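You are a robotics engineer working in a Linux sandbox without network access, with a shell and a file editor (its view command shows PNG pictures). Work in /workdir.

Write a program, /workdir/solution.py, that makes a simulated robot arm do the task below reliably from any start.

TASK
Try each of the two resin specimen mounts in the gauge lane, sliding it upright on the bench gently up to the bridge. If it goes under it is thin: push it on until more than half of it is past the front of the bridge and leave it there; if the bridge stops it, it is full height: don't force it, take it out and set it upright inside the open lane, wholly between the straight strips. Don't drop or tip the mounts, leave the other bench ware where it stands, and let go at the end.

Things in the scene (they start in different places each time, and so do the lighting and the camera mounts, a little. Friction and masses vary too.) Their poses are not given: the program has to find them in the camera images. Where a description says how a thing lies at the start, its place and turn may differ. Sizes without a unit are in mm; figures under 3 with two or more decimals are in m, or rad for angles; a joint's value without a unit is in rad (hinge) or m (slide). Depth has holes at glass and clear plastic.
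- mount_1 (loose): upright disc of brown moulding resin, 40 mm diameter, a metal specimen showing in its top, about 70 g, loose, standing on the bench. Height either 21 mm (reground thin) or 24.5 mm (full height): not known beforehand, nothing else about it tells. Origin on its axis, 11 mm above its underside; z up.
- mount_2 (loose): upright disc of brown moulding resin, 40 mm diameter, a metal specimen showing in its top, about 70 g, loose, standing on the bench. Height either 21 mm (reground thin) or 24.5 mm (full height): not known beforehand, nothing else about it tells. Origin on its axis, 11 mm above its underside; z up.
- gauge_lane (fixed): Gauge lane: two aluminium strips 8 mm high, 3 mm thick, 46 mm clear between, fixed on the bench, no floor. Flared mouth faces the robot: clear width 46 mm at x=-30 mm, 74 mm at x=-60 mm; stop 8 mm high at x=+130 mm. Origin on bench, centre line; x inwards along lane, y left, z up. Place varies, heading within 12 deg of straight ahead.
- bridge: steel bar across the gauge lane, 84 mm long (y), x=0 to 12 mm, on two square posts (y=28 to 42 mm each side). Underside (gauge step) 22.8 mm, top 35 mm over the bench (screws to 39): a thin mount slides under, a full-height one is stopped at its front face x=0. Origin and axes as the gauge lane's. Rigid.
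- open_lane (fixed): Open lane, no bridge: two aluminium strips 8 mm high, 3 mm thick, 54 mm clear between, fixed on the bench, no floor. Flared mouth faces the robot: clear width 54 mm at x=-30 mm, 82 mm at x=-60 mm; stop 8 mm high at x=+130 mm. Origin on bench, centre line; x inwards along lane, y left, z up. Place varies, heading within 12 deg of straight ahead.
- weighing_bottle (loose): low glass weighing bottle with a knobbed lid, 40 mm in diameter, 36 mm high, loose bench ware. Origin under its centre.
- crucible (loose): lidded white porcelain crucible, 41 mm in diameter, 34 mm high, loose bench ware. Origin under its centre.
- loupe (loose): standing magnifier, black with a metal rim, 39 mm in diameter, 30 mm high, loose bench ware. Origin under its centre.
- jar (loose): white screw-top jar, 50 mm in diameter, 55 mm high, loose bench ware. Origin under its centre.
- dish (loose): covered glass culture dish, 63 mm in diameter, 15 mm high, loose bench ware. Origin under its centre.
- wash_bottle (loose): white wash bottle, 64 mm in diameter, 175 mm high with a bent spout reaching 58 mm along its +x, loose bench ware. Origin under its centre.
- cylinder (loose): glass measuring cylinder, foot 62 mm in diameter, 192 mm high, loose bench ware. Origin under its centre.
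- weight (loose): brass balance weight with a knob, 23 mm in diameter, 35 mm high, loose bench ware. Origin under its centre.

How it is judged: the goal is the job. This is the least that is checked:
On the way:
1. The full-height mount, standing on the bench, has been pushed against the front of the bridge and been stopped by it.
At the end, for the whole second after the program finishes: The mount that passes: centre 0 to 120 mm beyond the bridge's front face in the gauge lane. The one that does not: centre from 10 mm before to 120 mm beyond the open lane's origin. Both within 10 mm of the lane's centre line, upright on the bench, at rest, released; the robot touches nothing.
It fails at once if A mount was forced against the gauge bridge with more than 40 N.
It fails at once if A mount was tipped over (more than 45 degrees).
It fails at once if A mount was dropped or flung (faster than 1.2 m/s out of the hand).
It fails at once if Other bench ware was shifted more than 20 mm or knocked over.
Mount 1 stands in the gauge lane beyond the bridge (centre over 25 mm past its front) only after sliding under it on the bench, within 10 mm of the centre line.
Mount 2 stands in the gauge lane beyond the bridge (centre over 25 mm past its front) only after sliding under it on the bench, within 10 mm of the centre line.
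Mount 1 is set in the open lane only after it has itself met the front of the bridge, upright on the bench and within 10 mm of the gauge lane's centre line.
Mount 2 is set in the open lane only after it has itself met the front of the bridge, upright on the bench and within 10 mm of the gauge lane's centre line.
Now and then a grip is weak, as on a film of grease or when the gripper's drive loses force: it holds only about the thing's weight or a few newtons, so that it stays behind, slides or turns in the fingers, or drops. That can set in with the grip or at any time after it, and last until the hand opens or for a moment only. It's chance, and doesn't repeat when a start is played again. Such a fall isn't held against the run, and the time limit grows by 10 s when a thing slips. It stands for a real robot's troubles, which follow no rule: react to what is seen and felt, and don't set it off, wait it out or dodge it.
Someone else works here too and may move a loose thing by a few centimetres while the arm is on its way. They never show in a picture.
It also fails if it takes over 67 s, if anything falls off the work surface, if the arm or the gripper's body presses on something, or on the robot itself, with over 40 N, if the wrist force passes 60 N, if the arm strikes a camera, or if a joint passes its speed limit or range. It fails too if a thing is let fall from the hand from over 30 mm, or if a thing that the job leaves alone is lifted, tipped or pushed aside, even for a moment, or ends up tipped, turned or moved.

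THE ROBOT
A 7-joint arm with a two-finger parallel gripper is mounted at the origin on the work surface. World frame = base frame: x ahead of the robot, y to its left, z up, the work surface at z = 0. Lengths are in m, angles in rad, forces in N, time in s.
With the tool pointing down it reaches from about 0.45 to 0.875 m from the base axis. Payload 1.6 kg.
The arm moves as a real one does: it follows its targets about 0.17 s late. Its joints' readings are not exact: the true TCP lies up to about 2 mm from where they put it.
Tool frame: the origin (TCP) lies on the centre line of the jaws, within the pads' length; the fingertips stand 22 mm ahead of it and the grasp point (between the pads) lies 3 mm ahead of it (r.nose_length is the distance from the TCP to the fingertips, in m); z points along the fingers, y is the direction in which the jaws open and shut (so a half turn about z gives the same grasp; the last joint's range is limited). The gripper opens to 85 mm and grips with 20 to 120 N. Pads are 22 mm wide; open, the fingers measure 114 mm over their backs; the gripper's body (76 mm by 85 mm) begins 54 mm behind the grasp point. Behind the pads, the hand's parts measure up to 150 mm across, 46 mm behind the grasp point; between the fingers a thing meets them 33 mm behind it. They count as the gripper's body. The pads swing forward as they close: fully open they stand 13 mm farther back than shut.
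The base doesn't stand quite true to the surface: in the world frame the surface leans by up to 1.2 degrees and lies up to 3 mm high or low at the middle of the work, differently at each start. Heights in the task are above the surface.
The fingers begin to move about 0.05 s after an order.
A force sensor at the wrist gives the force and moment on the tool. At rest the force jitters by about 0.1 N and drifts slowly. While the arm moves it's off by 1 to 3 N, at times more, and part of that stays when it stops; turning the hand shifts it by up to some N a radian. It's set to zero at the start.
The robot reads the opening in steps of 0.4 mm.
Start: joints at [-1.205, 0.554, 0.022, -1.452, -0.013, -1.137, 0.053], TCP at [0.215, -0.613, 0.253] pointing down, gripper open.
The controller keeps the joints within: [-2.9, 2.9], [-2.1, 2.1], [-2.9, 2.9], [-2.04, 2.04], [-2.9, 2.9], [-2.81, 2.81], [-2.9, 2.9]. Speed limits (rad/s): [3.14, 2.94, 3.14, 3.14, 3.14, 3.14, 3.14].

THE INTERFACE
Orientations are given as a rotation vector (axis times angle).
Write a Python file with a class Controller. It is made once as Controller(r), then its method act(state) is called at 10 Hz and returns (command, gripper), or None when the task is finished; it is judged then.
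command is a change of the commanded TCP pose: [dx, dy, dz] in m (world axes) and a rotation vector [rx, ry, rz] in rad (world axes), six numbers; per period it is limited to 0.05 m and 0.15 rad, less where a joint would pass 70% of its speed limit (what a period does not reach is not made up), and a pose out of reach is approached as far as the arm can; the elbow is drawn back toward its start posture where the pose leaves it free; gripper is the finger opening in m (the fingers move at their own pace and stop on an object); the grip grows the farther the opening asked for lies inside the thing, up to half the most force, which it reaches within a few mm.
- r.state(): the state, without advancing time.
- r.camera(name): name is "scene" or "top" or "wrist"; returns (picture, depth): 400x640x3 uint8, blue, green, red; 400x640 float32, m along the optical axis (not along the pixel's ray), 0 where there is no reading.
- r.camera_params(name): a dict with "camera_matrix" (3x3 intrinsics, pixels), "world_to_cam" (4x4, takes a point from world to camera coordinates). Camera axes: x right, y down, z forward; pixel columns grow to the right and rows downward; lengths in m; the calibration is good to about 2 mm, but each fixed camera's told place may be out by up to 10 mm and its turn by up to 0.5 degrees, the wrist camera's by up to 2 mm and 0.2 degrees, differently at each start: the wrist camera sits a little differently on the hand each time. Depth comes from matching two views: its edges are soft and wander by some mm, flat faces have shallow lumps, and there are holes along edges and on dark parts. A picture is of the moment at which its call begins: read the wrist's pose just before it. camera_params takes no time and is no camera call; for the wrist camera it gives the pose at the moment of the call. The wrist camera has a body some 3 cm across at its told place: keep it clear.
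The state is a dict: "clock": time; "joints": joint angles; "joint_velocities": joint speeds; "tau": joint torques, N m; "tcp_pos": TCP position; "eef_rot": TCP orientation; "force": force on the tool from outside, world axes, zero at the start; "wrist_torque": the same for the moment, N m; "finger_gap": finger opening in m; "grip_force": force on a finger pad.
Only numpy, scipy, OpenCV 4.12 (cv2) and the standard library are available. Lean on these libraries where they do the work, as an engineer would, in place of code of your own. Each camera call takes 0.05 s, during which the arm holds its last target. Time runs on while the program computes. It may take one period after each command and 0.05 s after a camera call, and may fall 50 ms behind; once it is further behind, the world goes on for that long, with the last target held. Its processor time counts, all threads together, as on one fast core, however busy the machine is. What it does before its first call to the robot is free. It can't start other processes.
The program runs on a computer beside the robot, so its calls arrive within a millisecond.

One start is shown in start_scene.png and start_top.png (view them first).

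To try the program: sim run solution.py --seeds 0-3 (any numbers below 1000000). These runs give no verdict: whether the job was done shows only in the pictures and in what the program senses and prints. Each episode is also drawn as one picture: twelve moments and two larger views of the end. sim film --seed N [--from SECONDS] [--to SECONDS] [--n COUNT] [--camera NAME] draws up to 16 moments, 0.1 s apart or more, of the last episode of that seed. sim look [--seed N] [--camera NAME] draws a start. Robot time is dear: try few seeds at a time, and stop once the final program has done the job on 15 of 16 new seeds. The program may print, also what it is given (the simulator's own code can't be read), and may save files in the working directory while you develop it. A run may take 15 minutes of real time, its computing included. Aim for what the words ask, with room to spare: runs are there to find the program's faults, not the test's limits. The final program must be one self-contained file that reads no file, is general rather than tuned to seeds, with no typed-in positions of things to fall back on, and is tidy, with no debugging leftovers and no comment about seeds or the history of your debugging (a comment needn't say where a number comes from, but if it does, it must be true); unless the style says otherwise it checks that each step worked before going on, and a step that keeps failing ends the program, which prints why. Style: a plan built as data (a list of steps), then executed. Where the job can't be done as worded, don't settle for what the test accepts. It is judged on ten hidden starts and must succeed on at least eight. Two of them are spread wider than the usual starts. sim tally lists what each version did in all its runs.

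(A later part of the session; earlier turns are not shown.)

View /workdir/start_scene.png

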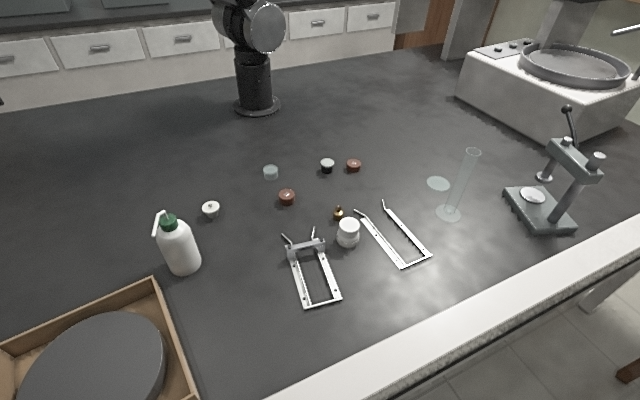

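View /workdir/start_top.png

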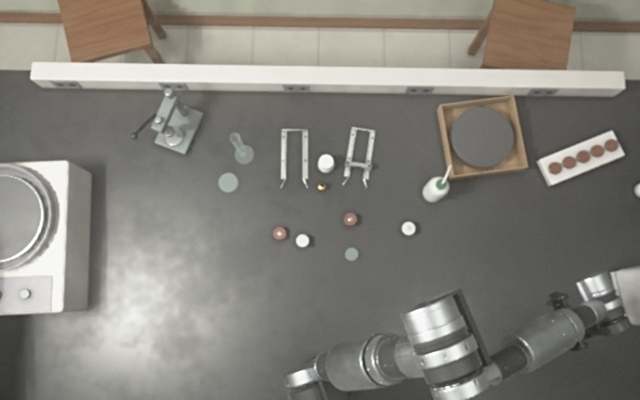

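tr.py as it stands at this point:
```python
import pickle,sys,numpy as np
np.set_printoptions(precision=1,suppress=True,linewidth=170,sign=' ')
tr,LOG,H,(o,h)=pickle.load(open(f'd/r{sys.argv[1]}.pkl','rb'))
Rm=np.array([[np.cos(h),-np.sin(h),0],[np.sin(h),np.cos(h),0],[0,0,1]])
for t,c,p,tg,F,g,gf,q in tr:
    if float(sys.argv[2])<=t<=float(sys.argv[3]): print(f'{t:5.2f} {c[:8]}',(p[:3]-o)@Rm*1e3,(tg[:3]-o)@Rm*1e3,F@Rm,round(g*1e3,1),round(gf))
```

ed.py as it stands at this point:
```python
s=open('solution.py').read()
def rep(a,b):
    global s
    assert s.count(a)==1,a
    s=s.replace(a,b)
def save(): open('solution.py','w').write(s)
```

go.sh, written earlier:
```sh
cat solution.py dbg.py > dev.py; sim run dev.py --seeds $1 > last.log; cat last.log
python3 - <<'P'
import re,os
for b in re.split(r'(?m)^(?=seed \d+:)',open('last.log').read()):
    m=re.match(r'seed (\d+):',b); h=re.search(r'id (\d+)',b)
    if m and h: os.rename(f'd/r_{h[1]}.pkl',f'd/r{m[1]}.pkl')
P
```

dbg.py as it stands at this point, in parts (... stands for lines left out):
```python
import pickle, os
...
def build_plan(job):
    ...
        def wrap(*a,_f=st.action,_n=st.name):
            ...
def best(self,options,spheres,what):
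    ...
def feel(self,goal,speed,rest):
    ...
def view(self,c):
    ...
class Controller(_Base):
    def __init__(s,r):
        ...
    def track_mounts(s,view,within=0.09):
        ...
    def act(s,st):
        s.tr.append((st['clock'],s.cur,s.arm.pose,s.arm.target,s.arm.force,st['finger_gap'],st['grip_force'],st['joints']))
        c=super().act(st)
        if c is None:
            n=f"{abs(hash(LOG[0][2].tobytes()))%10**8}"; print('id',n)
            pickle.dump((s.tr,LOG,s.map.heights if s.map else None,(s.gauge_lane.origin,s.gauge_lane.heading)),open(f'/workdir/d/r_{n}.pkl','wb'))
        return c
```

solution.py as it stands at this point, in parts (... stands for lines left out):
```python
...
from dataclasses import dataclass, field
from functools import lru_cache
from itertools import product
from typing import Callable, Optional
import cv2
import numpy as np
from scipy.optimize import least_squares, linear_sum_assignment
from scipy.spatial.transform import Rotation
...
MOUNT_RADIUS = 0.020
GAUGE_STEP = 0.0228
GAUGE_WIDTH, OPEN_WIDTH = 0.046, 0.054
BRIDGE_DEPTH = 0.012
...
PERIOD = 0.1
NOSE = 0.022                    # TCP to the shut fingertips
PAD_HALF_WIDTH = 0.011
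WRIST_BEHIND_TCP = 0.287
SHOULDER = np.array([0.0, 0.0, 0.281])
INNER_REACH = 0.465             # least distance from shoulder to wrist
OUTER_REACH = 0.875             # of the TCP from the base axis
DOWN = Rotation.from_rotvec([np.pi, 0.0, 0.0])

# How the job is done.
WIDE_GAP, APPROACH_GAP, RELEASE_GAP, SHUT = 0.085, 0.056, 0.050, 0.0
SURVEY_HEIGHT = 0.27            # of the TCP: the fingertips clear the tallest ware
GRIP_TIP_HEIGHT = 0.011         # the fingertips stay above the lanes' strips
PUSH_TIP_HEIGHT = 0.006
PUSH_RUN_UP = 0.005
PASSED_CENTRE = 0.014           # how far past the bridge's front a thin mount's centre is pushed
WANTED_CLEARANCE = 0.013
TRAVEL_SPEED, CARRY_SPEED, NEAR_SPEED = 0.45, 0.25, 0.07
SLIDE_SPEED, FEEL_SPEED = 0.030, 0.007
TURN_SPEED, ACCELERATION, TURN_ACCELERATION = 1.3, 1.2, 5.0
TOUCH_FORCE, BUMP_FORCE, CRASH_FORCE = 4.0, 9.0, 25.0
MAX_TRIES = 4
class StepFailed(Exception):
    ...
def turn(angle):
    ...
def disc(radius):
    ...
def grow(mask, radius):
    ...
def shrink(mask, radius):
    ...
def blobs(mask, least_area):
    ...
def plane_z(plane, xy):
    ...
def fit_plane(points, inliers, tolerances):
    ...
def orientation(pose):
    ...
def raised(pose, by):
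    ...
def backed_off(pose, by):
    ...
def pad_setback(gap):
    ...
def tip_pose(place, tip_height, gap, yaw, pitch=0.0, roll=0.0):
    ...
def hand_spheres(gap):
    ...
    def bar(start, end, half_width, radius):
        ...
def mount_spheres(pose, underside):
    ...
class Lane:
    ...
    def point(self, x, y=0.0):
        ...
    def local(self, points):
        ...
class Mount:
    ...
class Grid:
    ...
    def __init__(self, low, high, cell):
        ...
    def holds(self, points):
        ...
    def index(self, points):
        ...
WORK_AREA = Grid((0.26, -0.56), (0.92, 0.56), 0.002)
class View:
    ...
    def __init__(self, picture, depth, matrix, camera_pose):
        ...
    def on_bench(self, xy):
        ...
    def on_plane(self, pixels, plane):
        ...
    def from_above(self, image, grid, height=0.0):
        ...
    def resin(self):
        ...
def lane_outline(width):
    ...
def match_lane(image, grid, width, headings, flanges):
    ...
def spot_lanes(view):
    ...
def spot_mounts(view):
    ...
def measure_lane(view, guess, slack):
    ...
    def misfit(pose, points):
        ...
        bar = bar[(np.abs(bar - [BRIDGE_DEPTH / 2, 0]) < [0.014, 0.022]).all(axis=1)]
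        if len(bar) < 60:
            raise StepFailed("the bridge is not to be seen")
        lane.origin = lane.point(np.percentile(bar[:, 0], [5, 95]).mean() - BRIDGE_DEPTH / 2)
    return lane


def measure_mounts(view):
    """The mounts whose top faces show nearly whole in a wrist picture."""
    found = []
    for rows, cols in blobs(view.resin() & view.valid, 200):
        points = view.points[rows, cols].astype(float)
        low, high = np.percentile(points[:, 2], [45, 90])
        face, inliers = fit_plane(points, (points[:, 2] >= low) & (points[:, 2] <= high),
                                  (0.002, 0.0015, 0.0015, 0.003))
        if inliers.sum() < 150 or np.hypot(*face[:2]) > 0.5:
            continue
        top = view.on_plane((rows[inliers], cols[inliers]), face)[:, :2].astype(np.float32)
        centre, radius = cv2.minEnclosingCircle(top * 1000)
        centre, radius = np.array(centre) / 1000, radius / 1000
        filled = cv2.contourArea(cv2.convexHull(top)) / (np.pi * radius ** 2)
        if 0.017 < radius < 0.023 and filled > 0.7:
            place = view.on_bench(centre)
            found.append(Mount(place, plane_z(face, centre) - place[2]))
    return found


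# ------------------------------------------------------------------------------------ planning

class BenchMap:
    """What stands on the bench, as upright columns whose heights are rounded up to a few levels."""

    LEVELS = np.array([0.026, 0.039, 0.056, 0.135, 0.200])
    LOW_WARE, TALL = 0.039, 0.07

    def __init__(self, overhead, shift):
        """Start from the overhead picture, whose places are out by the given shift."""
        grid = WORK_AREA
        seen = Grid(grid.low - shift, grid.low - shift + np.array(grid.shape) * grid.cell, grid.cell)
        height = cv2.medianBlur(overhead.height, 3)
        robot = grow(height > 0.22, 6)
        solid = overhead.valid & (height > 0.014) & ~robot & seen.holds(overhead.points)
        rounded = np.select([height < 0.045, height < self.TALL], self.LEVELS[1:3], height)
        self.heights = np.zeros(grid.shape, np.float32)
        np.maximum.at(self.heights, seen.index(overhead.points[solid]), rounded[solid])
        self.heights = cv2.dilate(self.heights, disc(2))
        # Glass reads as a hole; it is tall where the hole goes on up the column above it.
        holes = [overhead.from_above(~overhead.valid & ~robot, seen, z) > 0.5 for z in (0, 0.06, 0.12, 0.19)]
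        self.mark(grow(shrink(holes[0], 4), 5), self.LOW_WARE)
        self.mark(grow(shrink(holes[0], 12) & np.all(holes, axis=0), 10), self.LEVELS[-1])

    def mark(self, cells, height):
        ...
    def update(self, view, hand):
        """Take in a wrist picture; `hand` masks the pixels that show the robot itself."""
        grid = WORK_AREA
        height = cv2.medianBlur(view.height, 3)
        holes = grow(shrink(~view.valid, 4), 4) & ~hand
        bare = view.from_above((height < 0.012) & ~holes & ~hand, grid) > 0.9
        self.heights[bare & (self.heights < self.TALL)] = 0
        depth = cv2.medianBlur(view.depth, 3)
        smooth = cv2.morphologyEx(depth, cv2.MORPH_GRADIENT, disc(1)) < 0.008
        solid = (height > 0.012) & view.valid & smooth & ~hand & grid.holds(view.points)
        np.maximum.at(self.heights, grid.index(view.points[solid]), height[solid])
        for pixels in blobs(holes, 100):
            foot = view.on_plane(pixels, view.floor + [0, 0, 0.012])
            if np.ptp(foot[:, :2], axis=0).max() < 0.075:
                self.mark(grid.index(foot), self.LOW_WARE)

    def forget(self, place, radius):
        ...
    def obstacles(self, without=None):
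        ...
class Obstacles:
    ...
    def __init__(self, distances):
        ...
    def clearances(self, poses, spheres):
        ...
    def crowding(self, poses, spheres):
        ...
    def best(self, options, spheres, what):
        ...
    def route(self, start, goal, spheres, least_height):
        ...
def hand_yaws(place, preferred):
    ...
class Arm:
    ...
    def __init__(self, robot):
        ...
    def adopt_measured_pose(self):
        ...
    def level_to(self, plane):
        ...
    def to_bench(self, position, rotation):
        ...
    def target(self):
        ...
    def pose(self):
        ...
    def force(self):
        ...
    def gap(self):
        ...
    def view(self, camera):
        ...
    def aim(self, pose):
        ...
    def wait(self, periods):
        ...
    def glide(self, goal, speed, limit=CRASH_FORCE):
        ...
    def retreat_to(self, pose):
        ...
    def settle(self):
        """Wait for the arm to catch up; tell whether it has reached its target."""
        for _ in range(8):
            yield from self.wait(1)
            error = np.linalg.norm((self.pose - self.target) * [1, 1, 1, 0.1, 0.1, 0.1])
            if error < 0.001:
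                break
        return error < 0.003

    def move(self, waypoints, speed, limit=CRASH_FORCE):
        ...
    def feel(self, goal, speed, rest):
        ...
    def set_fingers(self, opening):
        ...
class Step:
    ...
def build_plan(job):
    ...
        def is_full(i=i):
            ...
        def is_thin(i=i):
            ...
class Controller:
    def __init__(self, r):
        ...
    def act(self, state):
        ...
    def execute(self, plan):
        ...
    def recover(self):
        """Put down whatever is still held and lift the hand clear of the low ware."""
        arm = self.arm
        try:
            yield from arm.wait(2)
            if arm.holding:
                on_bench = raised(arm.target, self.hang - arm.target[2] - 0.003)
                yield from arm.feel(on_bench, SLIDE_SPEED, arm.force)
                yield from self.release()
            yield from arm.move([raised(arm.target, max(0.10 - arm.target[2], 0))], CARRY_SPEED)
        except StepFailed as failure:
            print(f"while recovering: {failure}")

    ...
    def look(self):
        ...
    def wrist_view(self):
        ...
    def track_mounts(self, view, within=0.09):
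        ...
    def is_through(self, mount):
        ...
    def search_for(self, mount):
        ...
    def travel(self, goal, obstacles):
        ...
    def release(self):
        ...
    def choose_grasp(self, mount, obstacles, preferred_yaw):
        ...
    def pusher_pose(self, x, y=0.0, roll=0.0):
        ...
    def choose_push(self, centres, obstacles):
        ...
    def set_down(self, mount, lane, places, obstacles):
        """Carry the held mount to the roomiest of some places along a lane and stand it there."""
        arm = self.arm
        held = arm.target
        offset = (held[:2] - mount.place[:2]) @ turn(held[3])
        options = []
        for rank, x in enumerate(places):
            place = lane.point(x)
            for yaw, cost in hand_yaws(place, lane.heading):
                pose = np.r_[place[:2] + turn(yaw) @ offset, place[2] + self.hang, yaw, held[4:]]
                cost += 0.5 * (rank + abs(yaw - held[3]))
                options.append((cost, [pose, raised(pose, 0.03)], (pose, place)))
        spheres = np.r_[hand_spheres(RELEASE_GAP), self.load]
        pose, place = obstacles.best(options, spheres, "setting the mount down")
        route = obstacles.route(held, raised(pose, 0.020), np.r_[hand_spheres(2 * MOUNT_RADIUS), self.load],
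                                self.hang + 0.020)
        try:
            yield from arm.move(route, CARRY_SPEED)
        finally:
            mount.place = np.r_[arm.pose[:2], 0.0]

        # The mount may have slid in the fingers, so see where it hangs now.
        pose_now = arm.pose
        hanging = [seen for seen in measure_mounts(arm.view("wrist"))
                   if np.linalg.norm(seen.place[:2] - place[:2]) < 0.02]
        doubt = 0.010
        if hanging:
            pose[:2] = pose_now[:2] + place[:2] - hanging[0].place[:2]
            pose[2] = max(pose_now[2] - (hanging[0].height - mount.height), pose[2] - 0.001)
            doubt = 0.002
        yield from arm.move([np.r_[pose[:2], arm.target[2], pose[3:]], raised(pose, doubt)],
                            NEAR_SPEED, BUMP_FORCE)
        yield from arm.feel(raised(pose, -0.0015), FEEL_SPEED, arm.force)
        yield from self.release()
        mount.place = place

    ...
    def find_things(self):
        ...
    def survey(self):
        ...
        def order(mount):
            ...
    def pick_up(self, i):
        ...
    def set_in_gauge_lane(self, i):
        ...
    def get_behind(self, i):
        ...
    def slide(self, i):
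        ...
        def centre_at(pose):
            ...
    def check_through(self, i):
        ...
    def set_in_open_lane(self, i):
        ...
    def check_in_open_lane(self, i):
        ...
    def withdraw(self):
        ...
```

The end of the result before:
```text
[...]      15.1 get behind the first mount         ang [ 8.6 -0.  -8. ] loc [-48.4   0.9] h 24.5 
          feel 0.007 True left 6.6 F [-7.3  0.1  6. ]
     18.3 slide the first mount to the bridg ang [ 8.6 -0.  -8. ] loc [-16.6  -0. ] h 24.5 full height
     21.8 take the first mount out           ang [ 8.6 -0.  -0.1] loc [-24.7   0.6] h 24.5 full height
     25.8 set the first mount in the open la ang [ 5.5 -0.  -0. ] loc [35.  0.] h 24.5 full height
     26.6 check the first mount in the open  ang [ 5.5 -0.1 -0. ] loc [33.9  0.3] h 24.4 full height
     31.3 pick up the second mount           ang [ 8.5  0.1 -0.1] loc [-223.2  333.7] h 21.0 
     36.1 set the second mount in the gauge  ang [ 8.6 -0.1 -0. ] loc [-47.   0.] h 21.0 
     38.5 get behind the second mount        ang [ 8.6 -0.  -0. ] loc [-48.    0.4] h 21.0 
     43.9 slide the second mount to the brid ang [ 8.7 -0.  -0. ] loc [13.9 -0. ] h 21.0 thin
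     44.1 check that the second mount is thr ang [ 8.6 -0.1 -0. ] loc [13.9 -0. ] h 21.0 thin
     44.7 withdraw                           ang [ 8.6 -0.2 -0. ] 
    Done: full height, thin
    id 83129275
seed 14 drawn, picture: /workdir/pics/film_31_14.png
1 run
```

```bash
cd /workdir; wc -l solution.py; sim film --seed 19 --from 19 --to 34 --n 16 --camera wrist; python3 tr.py 5 4.9 12.2 | cut -c1-130
```

```text
989 solution.py
picture: /workdir/pics/part_0_19.png
 5.03 pick up  [-68.1 298.7 271.3] [-69.9 294.8 268.8] [-1.5 -2.7  0.2] 79.3 0
 5.12 pick up  [-68.8 296.4 269.5] [-75.2 280.8 263.8] [-0.4 -2.   0.7] 65.8 0
 5.22 pick up  [-73.1 287.6 264.9] [-84.1 257.5 255.3] [-1.2 -2.8  0.7] 56.2 0
 5.33 pick up  [-79.8 269.5 258.4] [-96.5 224.9 243.5] [ 0.1 -1.7  0.1] 55.8 0
 5.42 pick up  [-89.5 242.6 249.2] [-109.8  189.9  230.9] [-2.1 -2.8 -0.9] 55.8 0
 5.53 pick up  [-101.3  210.2  238.1] [-123.1  155.   218.3] [-0.6 -3.2 -0.5] 55.8 0
 5.62 pick up  [-114.1  175.8  226.3] [-135.5  122.3  206.5] [-1.8 -3.6 -1.2] 55.8 0
 5.72 pick up  [-126.7  142.7  214.7] [-144.4   99.   198. ] [-1.3 -1.7  0.5] 55.8 0
 5.83 pick up  [-137.5  115.2  205. ] [-149.7   85.   193. ] [-2.6 -5.8  2.4] 55.8 0
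 5.92 pick up  [-145.2   96.   198. ] [-151.5   80.4  191.3] [-3.2 -5.6 -0.2] 55.8 0
 6.03 pick up  [-149.4   85.3  194.1] [-151.6   75.4  189.6] [-2.4 -5.  -0.8] 55.8 0
 6.12 pick up  [-150.6   78.4  192.3] [-151.9   60.4  184.5] [-2.3 -3.  -0.4] 55.8 0
 6.22 pick up  [-150.7   67.7  189. ] [-152.4   35.5  176.1] [-2.8 -3.2 -0.1] 55.8 0
 6.33 pick up  [-150.8   48.1  182.5] [-153.2    0.6  164.3] [-4.  -3.2 -0.1] 55.8 0
 6.42 pick up  [-151.5   18.9  172.9] [-153.9  -36.8  151.7] [-1.3 -4.1 -1.7] 55.8 0
 6.53 pick up  [-153.   -15.2  160.6] [-154.7  -74.2  139. ] [-0.7 -5.6 -2.5] 55.8 0
 6.62 pick up  [-153.7  -51.6  148.2] [-155.4 -109.1  127.2] [-0.6 -2.6 -0.5] 55.8 0
 6.72 pick up  [-154.8  -87.1  136.1] [-156.  -134.1  118.8] [-2.9 -7.   1.7] 55.8 0
 6.83 pick up  [-156.2 -116.8  125.6] [-156.3 -149.   113.8] [-2.8 -6.4 -2.1] 55.8 0
 6.92 pick up  [-157.3 -137.8  118.2] [-156.4 -154.   112.1] [-2.9 -5.9 -2. ] 55.8 0
 7.03 pick up  [-157.8 -149.3  114.2] [-156.4 -154.   112.1] [-1.5 -5.9 -1.3] 55.8 0
 7.12 pick up  [-157.4 -152.9  113.2] [-156.4 -154.   112.1] [-2.7 -5.8 -0.5] 55.8 0
 7.22 pick up  [-156.3 -153.3  113.6] [-156.4 -154.   112.1] [-2.4 -5.5 -0.6] 55.8 0
 7.33 pick up  [-155.7 -153.4  113.8] [-156.4 -154.   112.1] [-2.5 -5.3 -0.5] 55.8 0
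 7.42 pick up  [-156.  -154.2  113.5] [-156.4 -154.   112.1] [-2.4 -5.5 -0.7] 55.8 0
 7.53 pick up  [-156.2 -154.5  113.2] [-156.4 -154.   112.1] [-2.5 -5.2 -0.6] 55.8 0
 7.62 pick up  [-156.2 -154.5  113.1] [-156.4 -154.   112.1] [-2.4 -5.2 -1. ] 55.8 0
 7.72 pick up  [-156.2 -154.5  113. ] [-156.4 -154.   112.1] [-2.4 -5.2 -1. ] 55.8 0
 7.88 pick up  [-156.2 -154.5  112.9] [-156.1 -154.4  112. ] [-2.4 -5.5 -0.9] 55.8 0
 7.97 pick up  [-156.1 -154.4  113. ] [-155.2 -155.7  111.9] [-2.1 -4.7 -0.8] 55.8 0
 8.07 pick up  [-155.2 -154.7  113. ] [-153.7 -157.6  111.8] [-1.8 -5.1 -0.5] 55.8 0
 8.18 pick up  [-153.8 -156.   112.9] [-152.8 -158.8  111.7] [-1.8 -5.9 -0.7] 55.8 0
 8.28 pick up  [-152.8 -157.5  112.5] [-152.5 -159.3  111.6] [-1.6 -5.4 -1.1] 55.8 0
 8.38 pick up  [-152.3 -158.5  112.2] [-152.5 -159.3  111.6] [-1.1 -6.5 -1.4] 55.8 0
 8.47 pick up  [-152.3 -159.1  112.2] [-152.5 -159.3  111.6] [-1.4 -5.8 -0.6] 55.8 0
 8.57 pick up  [-152.1 -159.3  112.5] [-152.5 -159.3  111.6] [-0.9 -5.2 -0.6] 55.8 0
 8.72 pick up  [-152.6 -160.3  112.4] [-151.9 -158.7  107.6] [-1.1 -6.1 -0.6] 55.8 0
 8.82 pick up  [-152.  -159.9  110. ] [-150.1 -156.9   95.5] [-1.7 -5.6  0.2] 55.8 0
 8.93 pick up  [-149.5 -159.3  102.5] [-147.6 -154.5   79. ] [-1.  -5.7  0.9] 55.8 0
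 9.03 pick up  [-147.9 -156.8   88.8] [-145.8 -152.7   66.9] [-2.4 -5.7 -0.2] 55.8 0
 9.12 pick up  [-146.9 -154.    74.7] [-145.2 -152.1   62.9] [-2.4 -4.7 -0.4] 55.8 0
 9.22 pick up  [-146.3 -152.5   66.2] [-145.2 -152.1   62.9] [-1.6 -5.7 -1.8] 55.8 0
 9.32 pick up  [-145.6 -152.3   64. ] [-145.2 -152.1   62.9] [-1.2 -5.8 -0.3] 55.8 0
 9.43 pick up  [-145.4 -152.4   63.9] [-145.2 -152.1   62.9] [-1.7 -6.2 -0.3] 55.8 0
 9.53 pick up  [-145.5 -152.4   63.9] [-145.2 -152.1   62.9] [-1.7 -6.3 -0.4] 55.8 0
 9.62 pick up  [-145.6 -152.4   64. ] [-145.2 -152.1   62.9] [-1.5 -6.1 -0.4] 55.8 0
 9.72 pick up  [-145.2 -152.6   64.1] [-145.2 -152.1   62.9] [-1.2 -5.9 -0.5] 55.8 0
 9.82 pick up  [-145.  -152.7   64. ] [-145.2 -152.1   62.9] [-1.7 -5.9 -0.5] 55.8 0
 9.93 pick up  [-144.9 -152.8   63.8] [-145.2 -152.1   62.9] [-1.5 -5.8 -0.5] 55.8 0
10.07 pick up  [-144.9 -152.6   63.4] [-144.4 -151.3   57.5] [-1.6 -6.4 -0.3] 55.8 0
10.18 pick up  [-144.5 -152.2   60.8] [-143.4 -150.4   51.3] [-1.9 -6.   0.2] 55.8 0
10.28 pick up  [-143.5 -151.5   55.6] [-142.5 -149.4   45.1] [-1.6 -6.7 -1.4] 55.8 0
10.38 pick up  [-142.4 -150.6   49.3] [-141.6 -148.5   38.8] [-2.  -6.2 -0.6] 55.8 0
10.47 pick up  [-141.4 -149.8   43.2] [-140.8 -147.7   33.5] [-1.3 -5.7 -0.7] 55.8 0
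10.57 pick up  [-140.9 -148.7   37.7] [-140.8 -147.7   33.5] [-1.5 -6.2 -1.2] 55.8 0
10.68 pick up  [-140.9 -148.1   34.9] [-140.8 -147.7   33.5] [-1.7 -5.9 -0.7] 55.8 0
10.78 pick up  [-140.7 -148.2   34.6] [-140.8 -147.7   33.5] [-1.4 -6.3 -0.4] 55.8 0
10.88 pick up  [-140.8 -148.2   34.5] [-140.8 -147.7   33.5] [-1.6 -6.1 -0.4] 55.8 0
10.97 pick up  [-140.9 -148.1   34.5] [-140.8 -147.7   33.5] [-1.5 -6.  -0.4] 55.8 0
11.07 pick up  [-141.  -148.1   34.5] [-140.8 -147.7   33.5] [-1.4 -6.  -0.3] 55.8 0
11.18 pick up  [-141.1 -148.    34.3] [-140.8 -147.7   33.5] [-1.7 -6.  -0.6] 55.8 0
11.28 pick up  [-140.9 -148.1   34.3] [-140.8 -147.7   33.5] [-1.3 -6.  -0.8] 50.0 0
11.38 pick up  [-140.6 -148.2   34.3] [-140.8 -147.7   33.5] [-1.4 -5.9 -0.9] 41.2 0
11.47 pick up  [-140.6 -148.3   34.4] [-140.8 -147.7   33.5] [-2.4 -5.9  2.5] 39.3 11
11.57 pick up  [-140.5 -148.4   34.6] [-140.8 -147.7   33.5] [-3.1 -5.1  8.2] 37.7 43
11.68 pick up  [-140.4 -148.5   34.8] [-140.8 -147.7   33.5] [-3.3 -5.2  7.7] 37.3 59
11.78 pick up  [-140.4 -148.5   34.8] [-140.8 -147.7   33.5] [-2.7 -5.8  5.7] 37.3 59
11.88 pick up  [-140.4 -148.4   34.8] [-140.8 -147.7   38.6] [-1.2 -6.6  1.8] 37.3 60
11.97 pick up  [-141.3 -147.7   36. ] [-140.8 -147.7   44.5] [-1.5 -5.7 -1.7] 37.3 60
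12.07 pick up  [-141.4 -147.7   40.8] [-140.8 -147.7   49.5] [-1.8 -5.1 -2.5] 37.3 60
```

View /workdir/pics/part_0_19.png

View /workdir/pics/film_30_19.png

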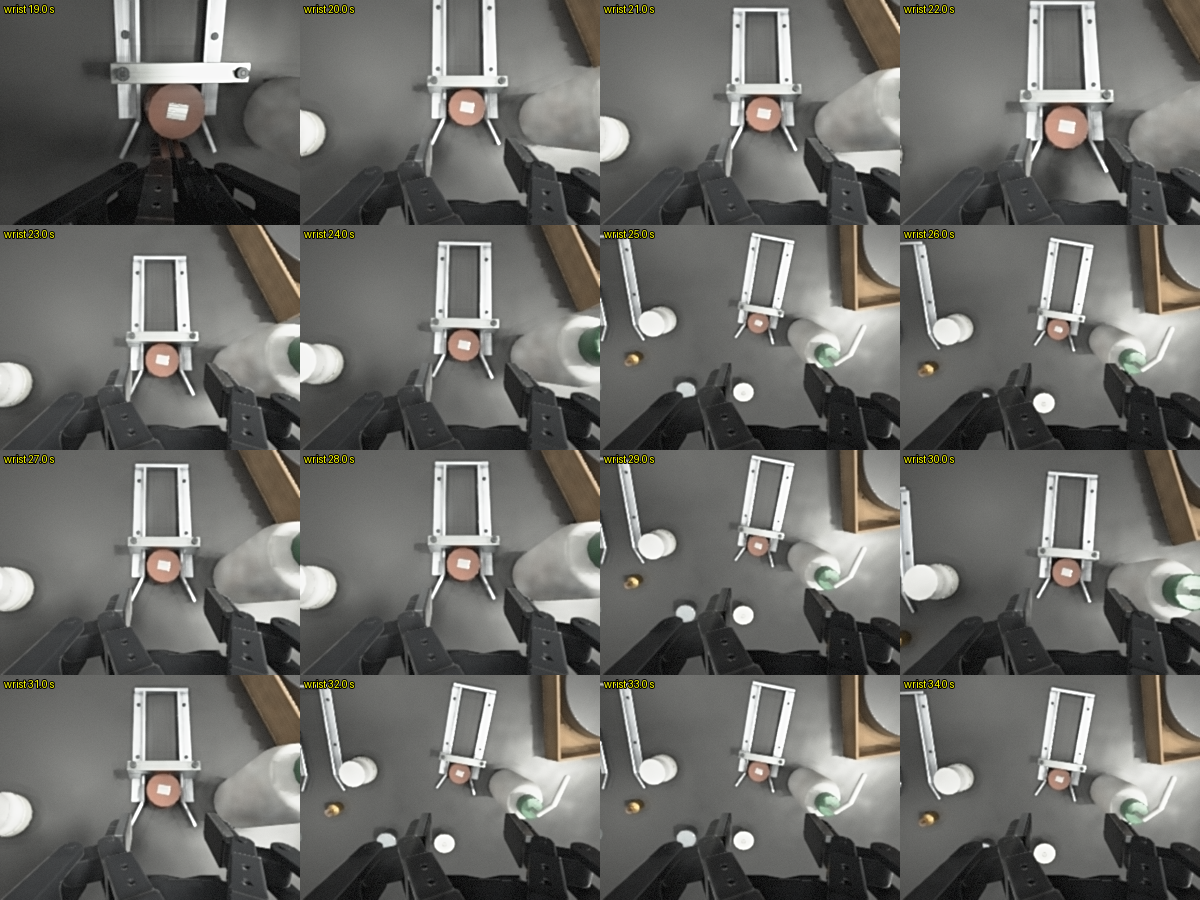

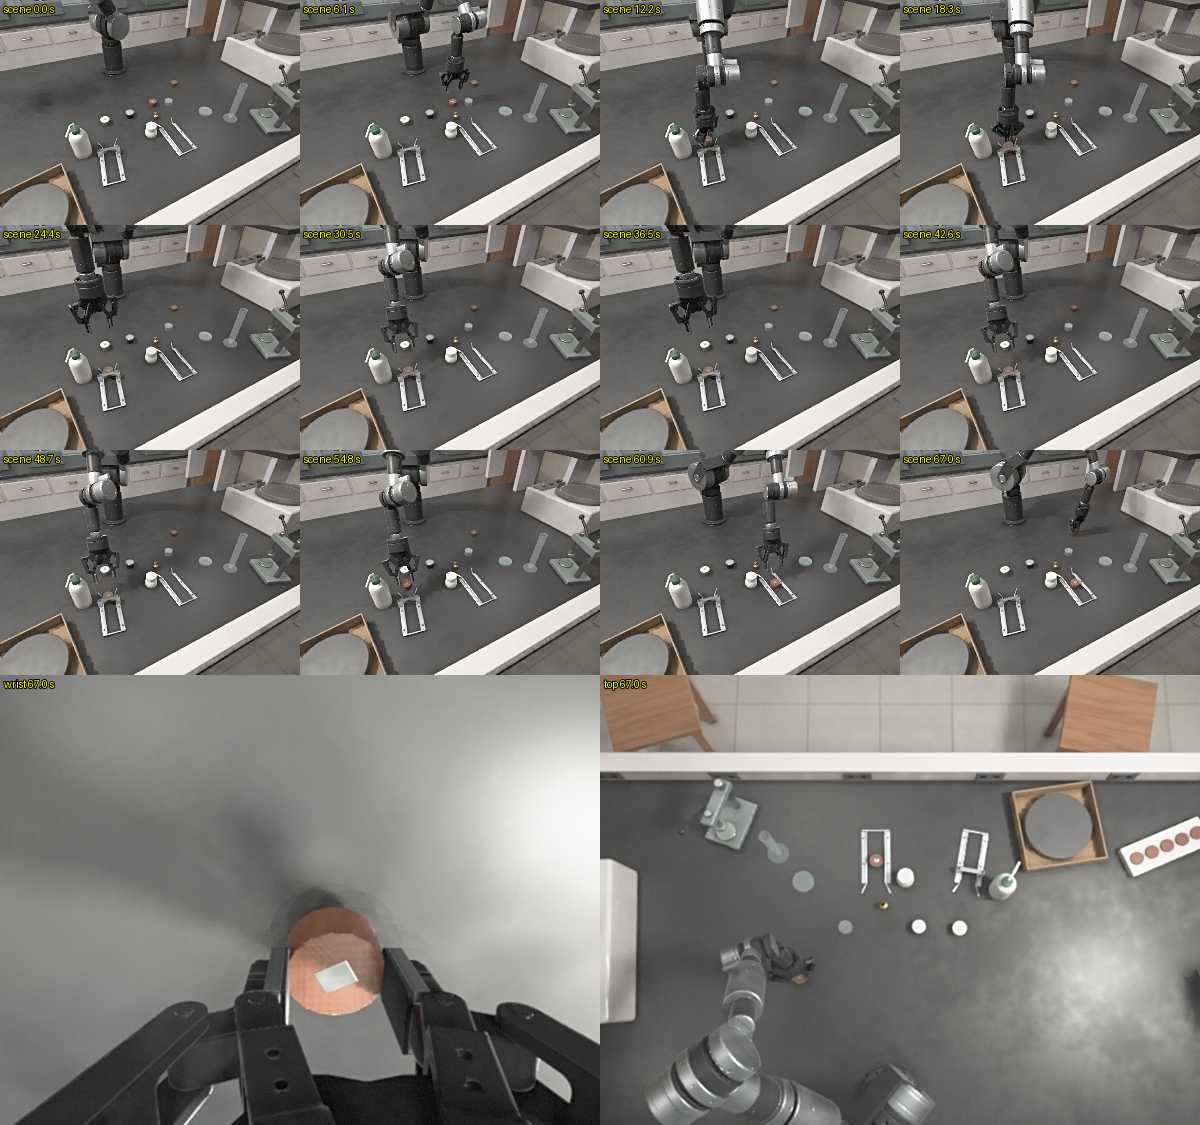

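```bash
cd /workdir; sed -i 's/        if c is None:/        if st["clock"]>TMAX: c=None; print("cut short")\n        if c is None:/; s/^VERB=False/VERB=False\nTMAX=26/' dbg.py; bash go.sh 19 | tail -4; sed -i 's/^TMAX=26/TMAX=76/' dbg.py
cat > lv.py <<'E'
import pickle,sys,numpy as np,cv2,solution as S
np.set_printoptions(precision=4,suppress=True,linewidth=170)
def views(seed):
    for t,c,im,d,K,Rm,e in pickle.load(open(f'd/r{seed}.pkl','rb'))[1]:
        T=np.eye(4);T[:3,:3]=Rm;T[:3,3]=e
        yield t,c,S.View(im,d,K,T)
if __name__=='__main__':
    out=[]
    for t,c,v in views(sys.argv[1]):
        if float(sys.argv[2])<=t<=float(sys.argv[3]):
            print(round(t,1),c,v.floor,[(m.place,round(m.height,4)) for m in S.measure_mounts(v)])
            z=cv2.applyColorMap(np.clip((v.height+.005)/.05*255,0,255).astype('u1'),cv2.COLORMAP_TURBO); z[~v.valid]=0
            k=v.resin(); e=k&~S.shrink(k,1); z[e]=255
            out.append(np.hstack([v.picture,z]))
    cv2.imwrite('m.png',np.vstack(out))
E
python3 lv.py 19 19 26
```

View /workdir/m.png

```text
        state = self.robot.state()
    ValueError: I/O operation on closed file.
seed 19 drawn, picture: /workdir/pics/film_32_19.png
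1 run
21.4 wrist [ 0.0028  0.0013 -0.0029] [(array([ 0.62  , -0.2283, -0.0015]), np.float64(0.0245))]
22.3 wrist [ 0.0027  0.0014 -0.0027] [(array([ 0.6208, -0.2256, -0.0014]), np.float64(0.0245))]
```

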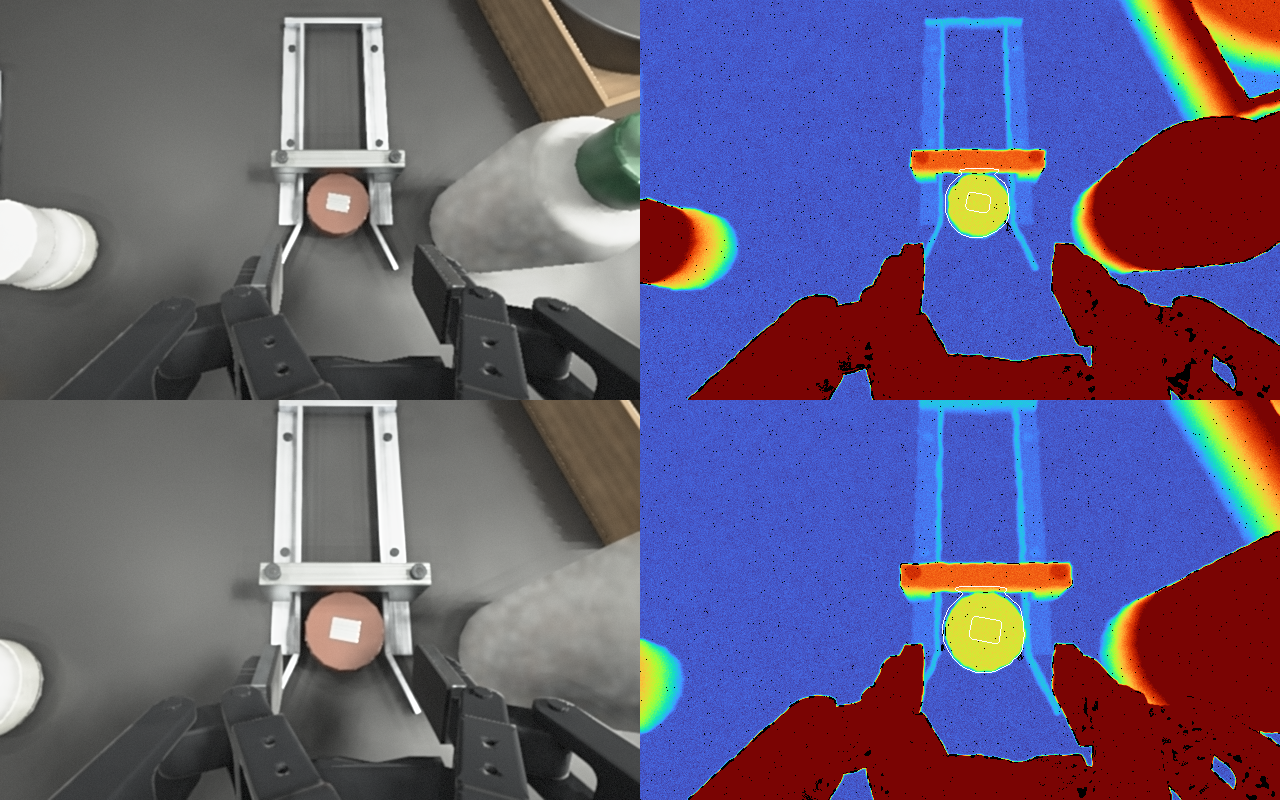

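```bash
cd /workdir; python3 - <<'E'
from ed import *
import ed
a=ed.s.index("def measure_mounts"); b=ed.s.index("# ------------------------------------------------------------------------------------ planning")
ed.s=ed.s[:a]+'''def measure_mounts(view):
    """The mounts in a wrist picture, each from a circle fitted to the rim of its top face."""
    found = []
    for rows, cols in blobs(view.resin() & view.valid, 200):
        points = view.points[rows, cols].astype(float)
        low, high = np.percentile(points[:, 2], [45, 90])
        face, inliers = fit_plane(points, (points[:, 2] >= low) & (points[:, 2] <= high),
                                  (0.002, 0.0015, 0.0015, 0.003))
        if inliers.sum() < 150 or np.hypot(*face[:2]) > 0.5:
            continue
        top = np.zeros(view.valid.shape, np.uint8)
        top[rows[inliers], cols[inliers]] = 1
        outline = max(cv2.findContours(top, cv2.RETR_EXTERNAL, cv2.CHAIN_APPROX_NONE)[0], key=len)[:, 0]
        rim = 1000 * view.on_plane((outline[:, 1], outline[:, 0]), face)[:, :2]      # in mm
        # The robust loss ignores hidden stretches of the rim and the mount's reflection in the bridge.
        fit = least_squares(lambda circle: np.linalg.norm(rim - circle[:2], axis=1) - circle[2],
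                            np.r_[(rim.min(axis=0) + rim.max(axis=0)) / 2, 1000 * MOUNT_RADIUS],
                            loss="cauchy", f_scale=0.7, max_nfev=30)
        spokes = rim[np.abs(fit.fun) < 1.5] - fit.x[:2]
        sectors = np.histogram(np.arctan2(spokes[:, 1], spokes[:, 0]), 24, (-np.pi, np.pi))[0]
        centre, radius = fit.x[:2] / 1000, fit.x[2] / 1000
        if abs(radius - MOUNT_RADIUS) < 0.0025 and np.mean(sectors > 0) > 0.55:
            place = view.on_bench(centre)
            found.append(Mount(place, plane_z(face, centre) - place[2]))
    return found


'''+ed.s[b:]
rep("""        finally:
            mount.place = np.r_[arm.pose[:2], 0.0]
""","""        except StepFailed:
            mount.place = np.r_[arm.pose[:2], 0.0]
            raise
        mount.place = place
""")
rep("""        yield from self.release()
        mount.place = place
""","""        yield from self.release()
""")
rep("raised(pose, -0.0015), FEEL","raised(pose, -0.003), FEEL")
rep("""        for _ in range(8):
            yield from self.wait(1)
            error = np.linalg.norm((self.pose - self.target) * [1, 1, 1, 0.1, 0.1, 0.1])
            if error < 0.001:
                break
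""","""        weights = [1, 1, 1, 0.1, 0.1, 0.1]
        for _ in range(8):
            before = self.pose
            yield from self.wait(1)
            error = np.linalg.norm((self.pose - self.target) * weights)
            if error < 0.002 and np.linalg.norm((self.pose - before) * weights) < 0.002:
                break
""")
rep("        self.heights[bare & (self.heights < self.TALL)] = 0\n","        # Only the tallest level may overhang bare bench.\n        self.heights[bare & (self.heights <= self.LEVELS[-2])] = 0\n")
rep("    LOW_WARE, TALL = 0.039, 0.07\n","    LOW_WARE = LEVELS[1]\n")
rep("height < self.TALL]","height < 0.07]")
save()
E
for s in 19 0 5 14; do python3 lv.py $s 1 70 | sed 's/array//g;s/np.float64//g'; done
```

```text
2.6 wrist [ 0.0091  0.0126 -0.0024] [(([0.4442, 0.0574, 0.0024]), (0.0243))]
2.7 wrist [ 0.0002 -0.     -0.0001] [(([ 0.4445,  0.0571, -0.    ]), (0.0244))]
4.4 wrist [-0.0007 -0.0017 -0.0002] [(([ 0.4447,  0.0587, -0.0007]), (0.0245))]
6.0 wrist [-0.0009 -0.001  -0.0003] [(([ 0.4457,  0.0587, -0.0008]), (0.0245))]
6.8 wrist [-0.0009 -0.0004 -0.0005] [(([ 0.446 ,  0.0591, -0.0009]), (0.0245))]
11.4 wrist [-0.0001  0.0013  0.0006] [(([ 0.5893, -0.2235,  0.0002]), (0.0439))]
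15.2 wrist [-0.0001  0.0008 -0.0005] [(([ 0.5891, -0.2218, -0.0007]), (0.0245))]
21.4 wrist [ 0.0028  0.0013 -0.0029] [(([ 0.6175, -0.2263, -0.0015]), (0.0245))]
22.3 wrist [ 0.0027  0.0014 -0.0027] [(([ 0.6179, -0.2266, -0.0014]), (0.0245))]
3.0 wrist [-0.0061  0.0145  0.0085] [(([ 0.4417, -0.0365,  0.0053]), (0.0211)), (([0.3707, 0.3083, 0.0108]), (0.0247))]
3.0 wrist [ 0.      0.0001 -0.    ] [(([ 0.4417, -0.0358,  0.    ]), (0.0209)), (([0.3704, 0.3083, 0.    ]), (0.0246))]
4.7 wrist [-0.0001 -0.0014 -0.0004] [(([ 0.4432, -0.0353, -0.0004]), (0.0209)), (([ 0.3724,  0.31  , -0.0009]), (0.0246))]
6.2 wrist [-0.0002 -0.0018 -0.0017] [(([ 0.3736,  0.3112, -0.0023]), (0.0245))]
7.1 wrist [-0.0005 -0.0015 -0.0017] [(([ 0.374 ,  0.3111, -0.0023]), (0.0245))]
10.8 wrist [ 0.0002 -0.     -0.001 ] [(([ 0.5733,  0.2366, -0.0009]), (0.0442))]
13.7 wrist [-0.0001 -0.0003 -0.001 ] [(([ 0.5732,  0.2372, -0.0011]), (0.0245))]
19.4 wrist [ 0.     -0.0022 -0.0012] [(([ 0.6007,  0.2314, -0.0017]), (0.0245))]
20.3 wrist [ 0.0001 -0.0011 -0.001 ] [(([ 0.6012,  0.2314, -0.0012]), (0.0245))]
24.2 wrist [-0.0001  0.0005  0.0001] [(([0.6594, 0.0101, 0.    ]), (0.044))]
26.7 wrist [-0.0005  0.0006  0.0003] [(([0.659 , 0.0091, 0.    ]), (0.0244))]
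28.2 wrist [ 0.0002  0.0025 -0.0003] [(([ 0.4434, -0.0347, -0.0003]), (0.0209))]
29.1 wrist [ 0.0004  0.0029 -0.0004] [(([ 0.4438, -0.0349, -0.0004]), (0.021))]
33.0 wrist [-0.0002  0.0012 -0.0006] [(([ 0.5739,  0.2375, -0.0004]), (0.0393))]
36.0 wrist [ 0.0001 -0.0001 -0.0011] [(([ 0.5734,  0.2383, -0.0011]), (0.021))]
43.2 wrist [ 0.0002 -0.0001 -0.0008] []
2.9 wrist [-0.0049  0.019   0.004 ] [(([ 0.5036, -0.2999, -0.0041]), (0.0245))]
2.9 wrist [ 0.0002 -0.     -0.0001] [(([ 0.5041, -0.3   , -0.    ]), (0.0243))]
4.9 wrist [-0.0005 -0.0018  0.0001] []
7.8 wrist [ 0.0022  0.0012 -0.0012] [(([ 0.5039, -0.3001, -0.0005]), (0.0245))]
8.6 wrist [ 0.0026  0.0011 -0.0013] [(([ 0.5038, -0.3004, -0.0003]), (0.0245))]
10.0 wrist [ 0.0027  0.0014 -0.0013] [(([ 0.5039, -0.3002, -0.0004]), (0.0245))]
14.8 wrist [ 0.0005  0.0018 -0.0007] [(([ 0.6054, -0.1647, -0.0007]), (0.0443))]
18.4 wrist [ 0.0012  0.0019 -0.0007] [(([ 0.6048, -0.1644, -0.0003]), (0.0244))]
23.9 wrist [ 0.0001  0.0006 -0.0005] [(([ 0.6336, -0.1671, -0.0005]), (0.0244))]
25.2 wrist [ 0.0002  0.0013 -0.0001] [(([ 0.6339, -0.1671, -0.0002]), (0.0245))]
30.3 wrist [-0.0008 -0.0005  0.0003] [(([ 0.7076,  0.118 , -0.0003]), (0.0441))]
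32.6 wrist [-0.0013 -0.0006  0.0008] [(([ 0.7073,  0.1175, -0.0002]), (0.0244))]
34.6 wrist [-0.0006 -0.0027 -0.0006] [(([ 0.4904,  0.2263, -0.0015]), (0.021))]
36.0 wrist [-0.0008 -0.0025 -0.0007] [(([ 0.4906,  0.2269, -0.0016]), (0.021))]
41.4 wrist [ 0.0001  0.0011 -0.0002] [(([ 0.6067, -0.1643, -0.0003]), (0.0404))]
44.7 wrist [ 0.0002  0.0012 -0.0004] [(([ 0.6059, -0.1642, -0.0005]), (0.021))]
52.1 wrist [ 0.0005  0.001  -0.0003] [(([ 0.6672, -0.1691, -0.0001]), (0.021))]
2.9 wrist [ 0.0052 -0.0047 -0.    ] [(([0.5726, 0.0906, 0.0025]), (0.0244))]
3.0 wrist [-0.     -0.0001  0.    ] [(([ 0.5732,  0.0908, -0.    ]), (0.0244))]
4.7 wrist [-0.0003 -0.0016 -0.0002] [(([ 0.5739,  0.0916, -0.0005]), (0.0244)), (([ 0.4085,  0.2487, -0.0007]), (0.0211))]
6.3 wrist [ 0.0001 -0.0006 -0.0008] [(([ 0.5747,  0.0919, -0.0008]), (0.0244))]
7.1 wrist [-0.0001 -0.0003 -0.0008] [(([ 0.5751,  0.0919, -0.0009]), (0.0245))]
11.2 wrist [-0.0003  0.0006  0.    ] [(([ 0.6327, -0.053 , -0.0002]), (0.0444))]
14.0 wrist [-0.0013 -0.0001  0.0002] [(([ 0.6312, -0.0524, -0.0006]), (0.0245))]
19.2 wrist [ 0.      0.0002 -0.0009] [(([ 0.6593, -0.0485, -0.0009]), (0.0245))]
20.0 wrist [-0.0007  0.0007  0.0004] [(([ 0.6601, -0.0485, -0.0001]), (0.0245))]
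24.5 wrist [-0.0007 -0.0004  0.0001] [(([ 0.7189,  0.2093, -0.0005]), (0.0435))]
26.6 wrist [-0.0014 -0.0007  0.0007] [(([ 0.7184,  0.2098, -0.0005]), (0.0244))]
28.7 wrist [-0.0012 -0.0021 -0.001 ] [(([ 0.4082,  0.2503, -0.0021]), (0.021))]
29.6 wrist [-0.0016 -0.0017 -0.0011] [(([ 0.4087,  0.2506, -0.0022]), (0.021))]
34.7 wrist [-0.0002  0.0015 -0.0001] [(([ 0.6328, -0.0534, -0.0003]), (0.0397))]
37.5 wrist [-0.0002  0.0012 -0.0002] [(([ 0.6319, -0.0531, -0.0004]), (0.021))]
44.1 wrist [-0.0006  0.0008  0.0003] []
```

```bash
cd /workdir; sed -i 's/^PASSED_CENTRE = 0.014/PASSED_CENTRE = 0.015/' solution.py; bash go.sh 19; bash go.sh 15-16; bash go.sh 11
```

```text
seed 19: ran (47.79 s, 0.34 s of it while the program computed)
  peaks (forces smoothed over 0.04 s; joint_speed as a share of its limit): {'wrist_N': 23.23, 'joint_speed': 0.5}
  printed:
      0.3 find the lanes and mounts          ang [-70.6   0.1   0. ] 
          mount 0 off by 5 at 3.7
      3.7 survey the bench                   ang [-0.1 -0.  -0. ] 
      7.5 pick up the first mount            ang [-9.9  6.1 -0. ] loc [-236.6  253.7] h 24.5 
          tight pushing [18.4  5.  85.9 15.  31.4 99. ]
          feel 0.007 True left 3.0 F [-1.3  1.   9.7]
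     11.5 set the first mount in the gauge l ang [35.2  5.9 -0. ] loc [-47.   0.] h 24.5 
          tight pushing [18.4  5.  85.9 15.  31.4 99. ]
     14.3 get behind the first mount         ang [-9.8 -0.  -8. ] loc [-47.4   0.2] h 24.5 
          feel 0.007 True left 7.0 F [-7.   2.4  6.3]
     17.4 slide the first mount to the bridg ang [-9.8 -0.  -8. ] loc [-17.1   0. ] h 24.5 full height
          tight a grip on the mount [10.8 10.   7.7  3.4 21.8 10.3]
          tight a grip on the mount [13.6 14.   6.5  3.  19.4  7.4]
     21.9 take the first mount out           ang [ -9.9 -30.   -0. ] loc [-25.3   0.4] h 24.5 full height
          feel 0.007 True left 2.5 F [-1.2  0.1  8.9]
     26.5 set the first mount in the open la ang [-14.1 -30.    0. ] loc [35. -0.] h 24.5 full height
     27.4 check the first mount in the open  ang [-14.1 -30.    0. ] loc [34.6 -0.1] h 24.5 full height
          mount 1 off by 6 at 29.2
     31.8 pick up the second mount           ang [20.  12.2 -0. ] loc [-382.8  430.4] h 21.0 
          tight pushing [17.2  5.2 35.2 13.4 29.8 99. ]
          feel 0.007 True left 3.0 F [-1.   1.6  8.8]
     36.6 set the second mount in the gauge  ang [20.1 12.  -0. ] loc [-47.  -0.] h 21.0 
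          tight pushing [17.2  5.2 35.2 13.4 29.8 99. ]
     40.2 get behind the second mount        ang [-9.9  0.  -8. ] loc [-47.3   0.8] h 21.0 
     45.4 slide the second mount to the brid ang [-9.9  0.  -8. ] loc [14.8  0. ] h 21.0 thin
     45.8 check that the second mount is thr ang [-10.   -0.   -8.1] loc [14.8  0. ] h 21.0 thin
     46.5 withdraw                           ang [-9.9 -0.  -8. ] 
    Done: full height, thin
    id 25740248
seed 19 drawn, picture: /workdir/pics/film_33_19.png
1 run
seed 15: ran (45.4 s, 0.25 s of it while the program computed)
  peaks (forces smoothed over 0.04 s; joint_speed as a share of its limit): {'wrist_N': 21.55, 'joint_speed': 0.29}
  printed:
      0.3 find the lanes and mounts          ang [-70.6   0.1  -0. ] 
          mount 1 off by 5 at 4.2
      4.2 survey the bench                   ang [-0.1 -0.1 -0. ] 
      8.6 pick up the first mount            ang [-10.    6.1   0.1] loc [ -59.2 -434.4] h 24.4 
          tight pushing [14.  4. 99. 99. 99. 37.]
          feel 0.007 True left 2.8 F [-2.9  0.3 14.7]
     13.7 set the first mount in the gauge l ang [-9.9  5.9  0. ] loc [-47.  -0.] h 24.4 
          tight pushing [14.  4. 99. 99. 99. 37.]
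     16.1 get behind the first mount         ang [-10.2  -0.1  -0. ] loc [-49.3  -2.1] h 24.5 
          feel 0.007 True left 7.5 F [-6.5  1.4  6.8]
     19.1 slide the first mount to the bridg ang [-10.3  -0.1   0. ] loc [-17.5  -0. ] h 24.5 full height
          mount 0 off by 4 at 19.9
     22.6 take the first mount out           ang [-10.3  -0.1   0.1] loc [-25.   -2.3] h 24.4 full height
          feel 0.007 True left 2.9 F [-2.3  1.  13.7]
     27.0 set the first mount in the open la ang [-3.2 -0.1  0. ] loc [35.  0.] h 24.4 full height
     27.9 check the first mount in the open  ang [-3.2 -0.1  0. ] loc [34.8 -0.5] h 24.4 full height
     31.9 pick up the second mount           ang [-10.3   0.1   0. ] loc [  24.9 -101.5] h 20.9 
          tight pushing [11.2  2.4 99.  99.  99.  39.3]
          feel 0.007 True left 2.9 F [-3.4  0.2 16.8]
     35.5 set the second mount in the gauge  ang [-10.2  -0.1   0. ] loc [-47.  -0.] h 20.9 
          tight pushing [11.2  2.4 99.  99.  99.  39.3]
     37.9 get behind the second mount        ang [-10.1  -0.1  -0. ] loc [-47.9  -0.2] h 21.0 
     43.0 slide the second mount to the brid ang [-10.1  -0.1   0. ] loc [15.2 -0. ] h 21.0 thin
     43.4 check that the second mount is thr ang [-10.1  -0.1   0. ] loc [15.2 -0. ] h 21.0 thin
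     44.1 withdraw                           ang [-10.1  -0.1   0. ] 
    Done: full height, thin
    id 21025096
seed 16: ran (44.03 s, 0.18 s of it while the program computed)
  peaks (forces smoothed over 0.04 s; joint_speed as a share of its limit): {'wrist_N': 22.49, 'joint_speed': 0.29}; upsets: ['mount_1 was moved 20 mm at 1.3 s']
  printed:
      0.3 find the lanes and mounts          ang [-70.6   0.1   0. ] 
          mount 1 off by 25 at 3.4
      3.5 survey the bench                   ang [-0.1 -0.1 -0. ] 
      7.7 pick up the first mount            ang [41.7  0.1  0. ] loc [-135.2  511.8] h 24.6 
          tight pushing [19.2  5.2 44.3 28.6 45.  47. ]
          feel 0.007 True left 2.9 F [-2.6  2.5 16. ]
     12.4 set the first mount in the gauge l ang [-3.3 -0.1 -0. ] loc [-47.  -0.] h 24.6 
          tight pushing [19.2  5.2 44.3 28.6 45.  47. ]
     14.8 get behind the first mount         ang [-3. -0. -0.] loc [-49.1  -1. ] h 24.5 
          feel 0.007 True left 6.3 F [-7.4  1.6  6.9]
     18.1 slide the first mount to the bridg ang [-3.1 -0.1  0. ] loc [-16.4   0. ] h 24.5 full height
     21.6 take the first mount out           ang [-3.  -0.1 -0. ] loc [-26.   -0.5] h 24.5 full height
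          feel 0.007 True left 3.0 F [-3.   0.6 11.9]
     25.6 set the first mount in the open la ang [ 8.4 -0.1 -0. ] loc [35. -0.] h 24.5 full height
     26.5 check the first mount in the open  ang [ 8.3 -0.  -0. ] loc [35.  -0.7] h 24.5 full height
     30.8 pick up the second mount           ang [-3.1  0.1  0.2] loc [-129.8  -21.1] h 21.0 
          feel 0.007 True left 2.9 F [-2.6  2.  14.7]
     34.1 set the second mount in the gauge  ang [-3.  -0.1 -0. ] loc [-47.   0.] h 21.0 
     36.5 get behind the second mount        ang [-3.1 -0.  -0. ] loc [-47.4  -0.4] h 21.0 
     41.7 slide the second mount to the brid ang [-3.2 -0.1  0.1] loc [15.3  0. ] h 21.0 thin
     42.0 check that the second mount is thr ang [-3.2 -0.1 -0.1] loc [15.3  0. ] h 21.0 thin
     42.7 withdraw                           ang [-3.1 -0.1 -0. ] 
    Done: full height, thin
    id 59611734
seed 15 drawn, picture: /workdir/pics/film_35_15.png
seed 16 drawn, picture: /workdir/pics/film_35_16.png
2 run
seed 11: ran (47.34 s, 0.19 s of it while the program computed)
  peaks (forces smoothed over 0.04 s; joint_speed as a share of its limit): {'wrist_N': 21.84, 'joint_speed': 0.26}
  printed:
      0.3 find the lanes and mounts          ang [-70.6   0.1   0. ] 
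          mount 1 off by 4 at 3.7
      3.8 survey the bench                   ang [-0.1 -0.1 -0. ] 
      7.9 pick up the first mount            ang [-10.4   0.   -0. ] loc [  -5.5 -114.8] h 24.4 
          tight pushing [11.2  4.  99.  99.  99.  15. ]
    set the first mount in the gauge lane: the mount slipped out of the fingers
     12.2 pick up the first mount            ang [-10.4   0.1   0. ] loc [  -4.9 -115.2] h 24.5 
          tight pushing [ 4.  4. 99. 99. 99. 15.]
          feel 0.007 True left 3.0 F [-2.8  1.9 19.6]
     15.5 set the first mount in the gauge l ang [-10.4  -0.1   0. ] loc [-47.   0.] h 24.5 
          tight pushing [ 4.  4. 99. 99. 99. 15.]
     17.9 get behind the first mount         ang [-10.4  -0.1  -8. ] loc [-48.1  -2.3] h 24.5 
          feel 0.007 True left 5.8 F [-6.9  2.4  6.3]
     21.2 slide the first mount to the bridg ang [-10.5  -0.1  -8. ] loc [-15.7  -0. ] h 24.5 full height
          mount 0 off by 5 at 21.9
     24.6 take the first mount out           ang [-10.5  -6.1   0. ] loc [-25.3  -2.7] h 24.5 full height
     28.8 set the first mount in the open la ang [-8.  -6.1  0. ] loc [35. -0.] h 24.5 full height
     29.7 check the first mount in the open  ang [-8.1 -6.1 -0. ] loc [34.6 -0.5] h 24.4 full height
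     34.3 pick up the second mount           ang [-10.5   6.1  -0. ] loc [-130.8  105.8] h 21.0 
          feel 0.007 True left 2.9 F [-1.7  1.2 15.1]
     37.7 set the second mount in the gauge  ang [-10.4   5.9   0. ] loc [-37.   0.] h 21.0 
     40.1 get behind the second mount        ang [-10.4  -0.1  -0.1] loc [-38.   -0.8] h 21.0 
     45.0 slide the second mount to the brid ang [-10.4  -0.1   0. ] loc [15.2  0. ] h 21.0 thin
     45.3 check that the second mount is thr ang [-10.4  -0.1   0. ] loc [15.2  0. ] h 21.0 thin
     46.0 withdraw                           ang [-10.4  -0.1   0. ] 
    Done: full height, thin
    id 25609997
seed 11 drawn, picture: /workdir/pics/film_36_11.png
1 run
```

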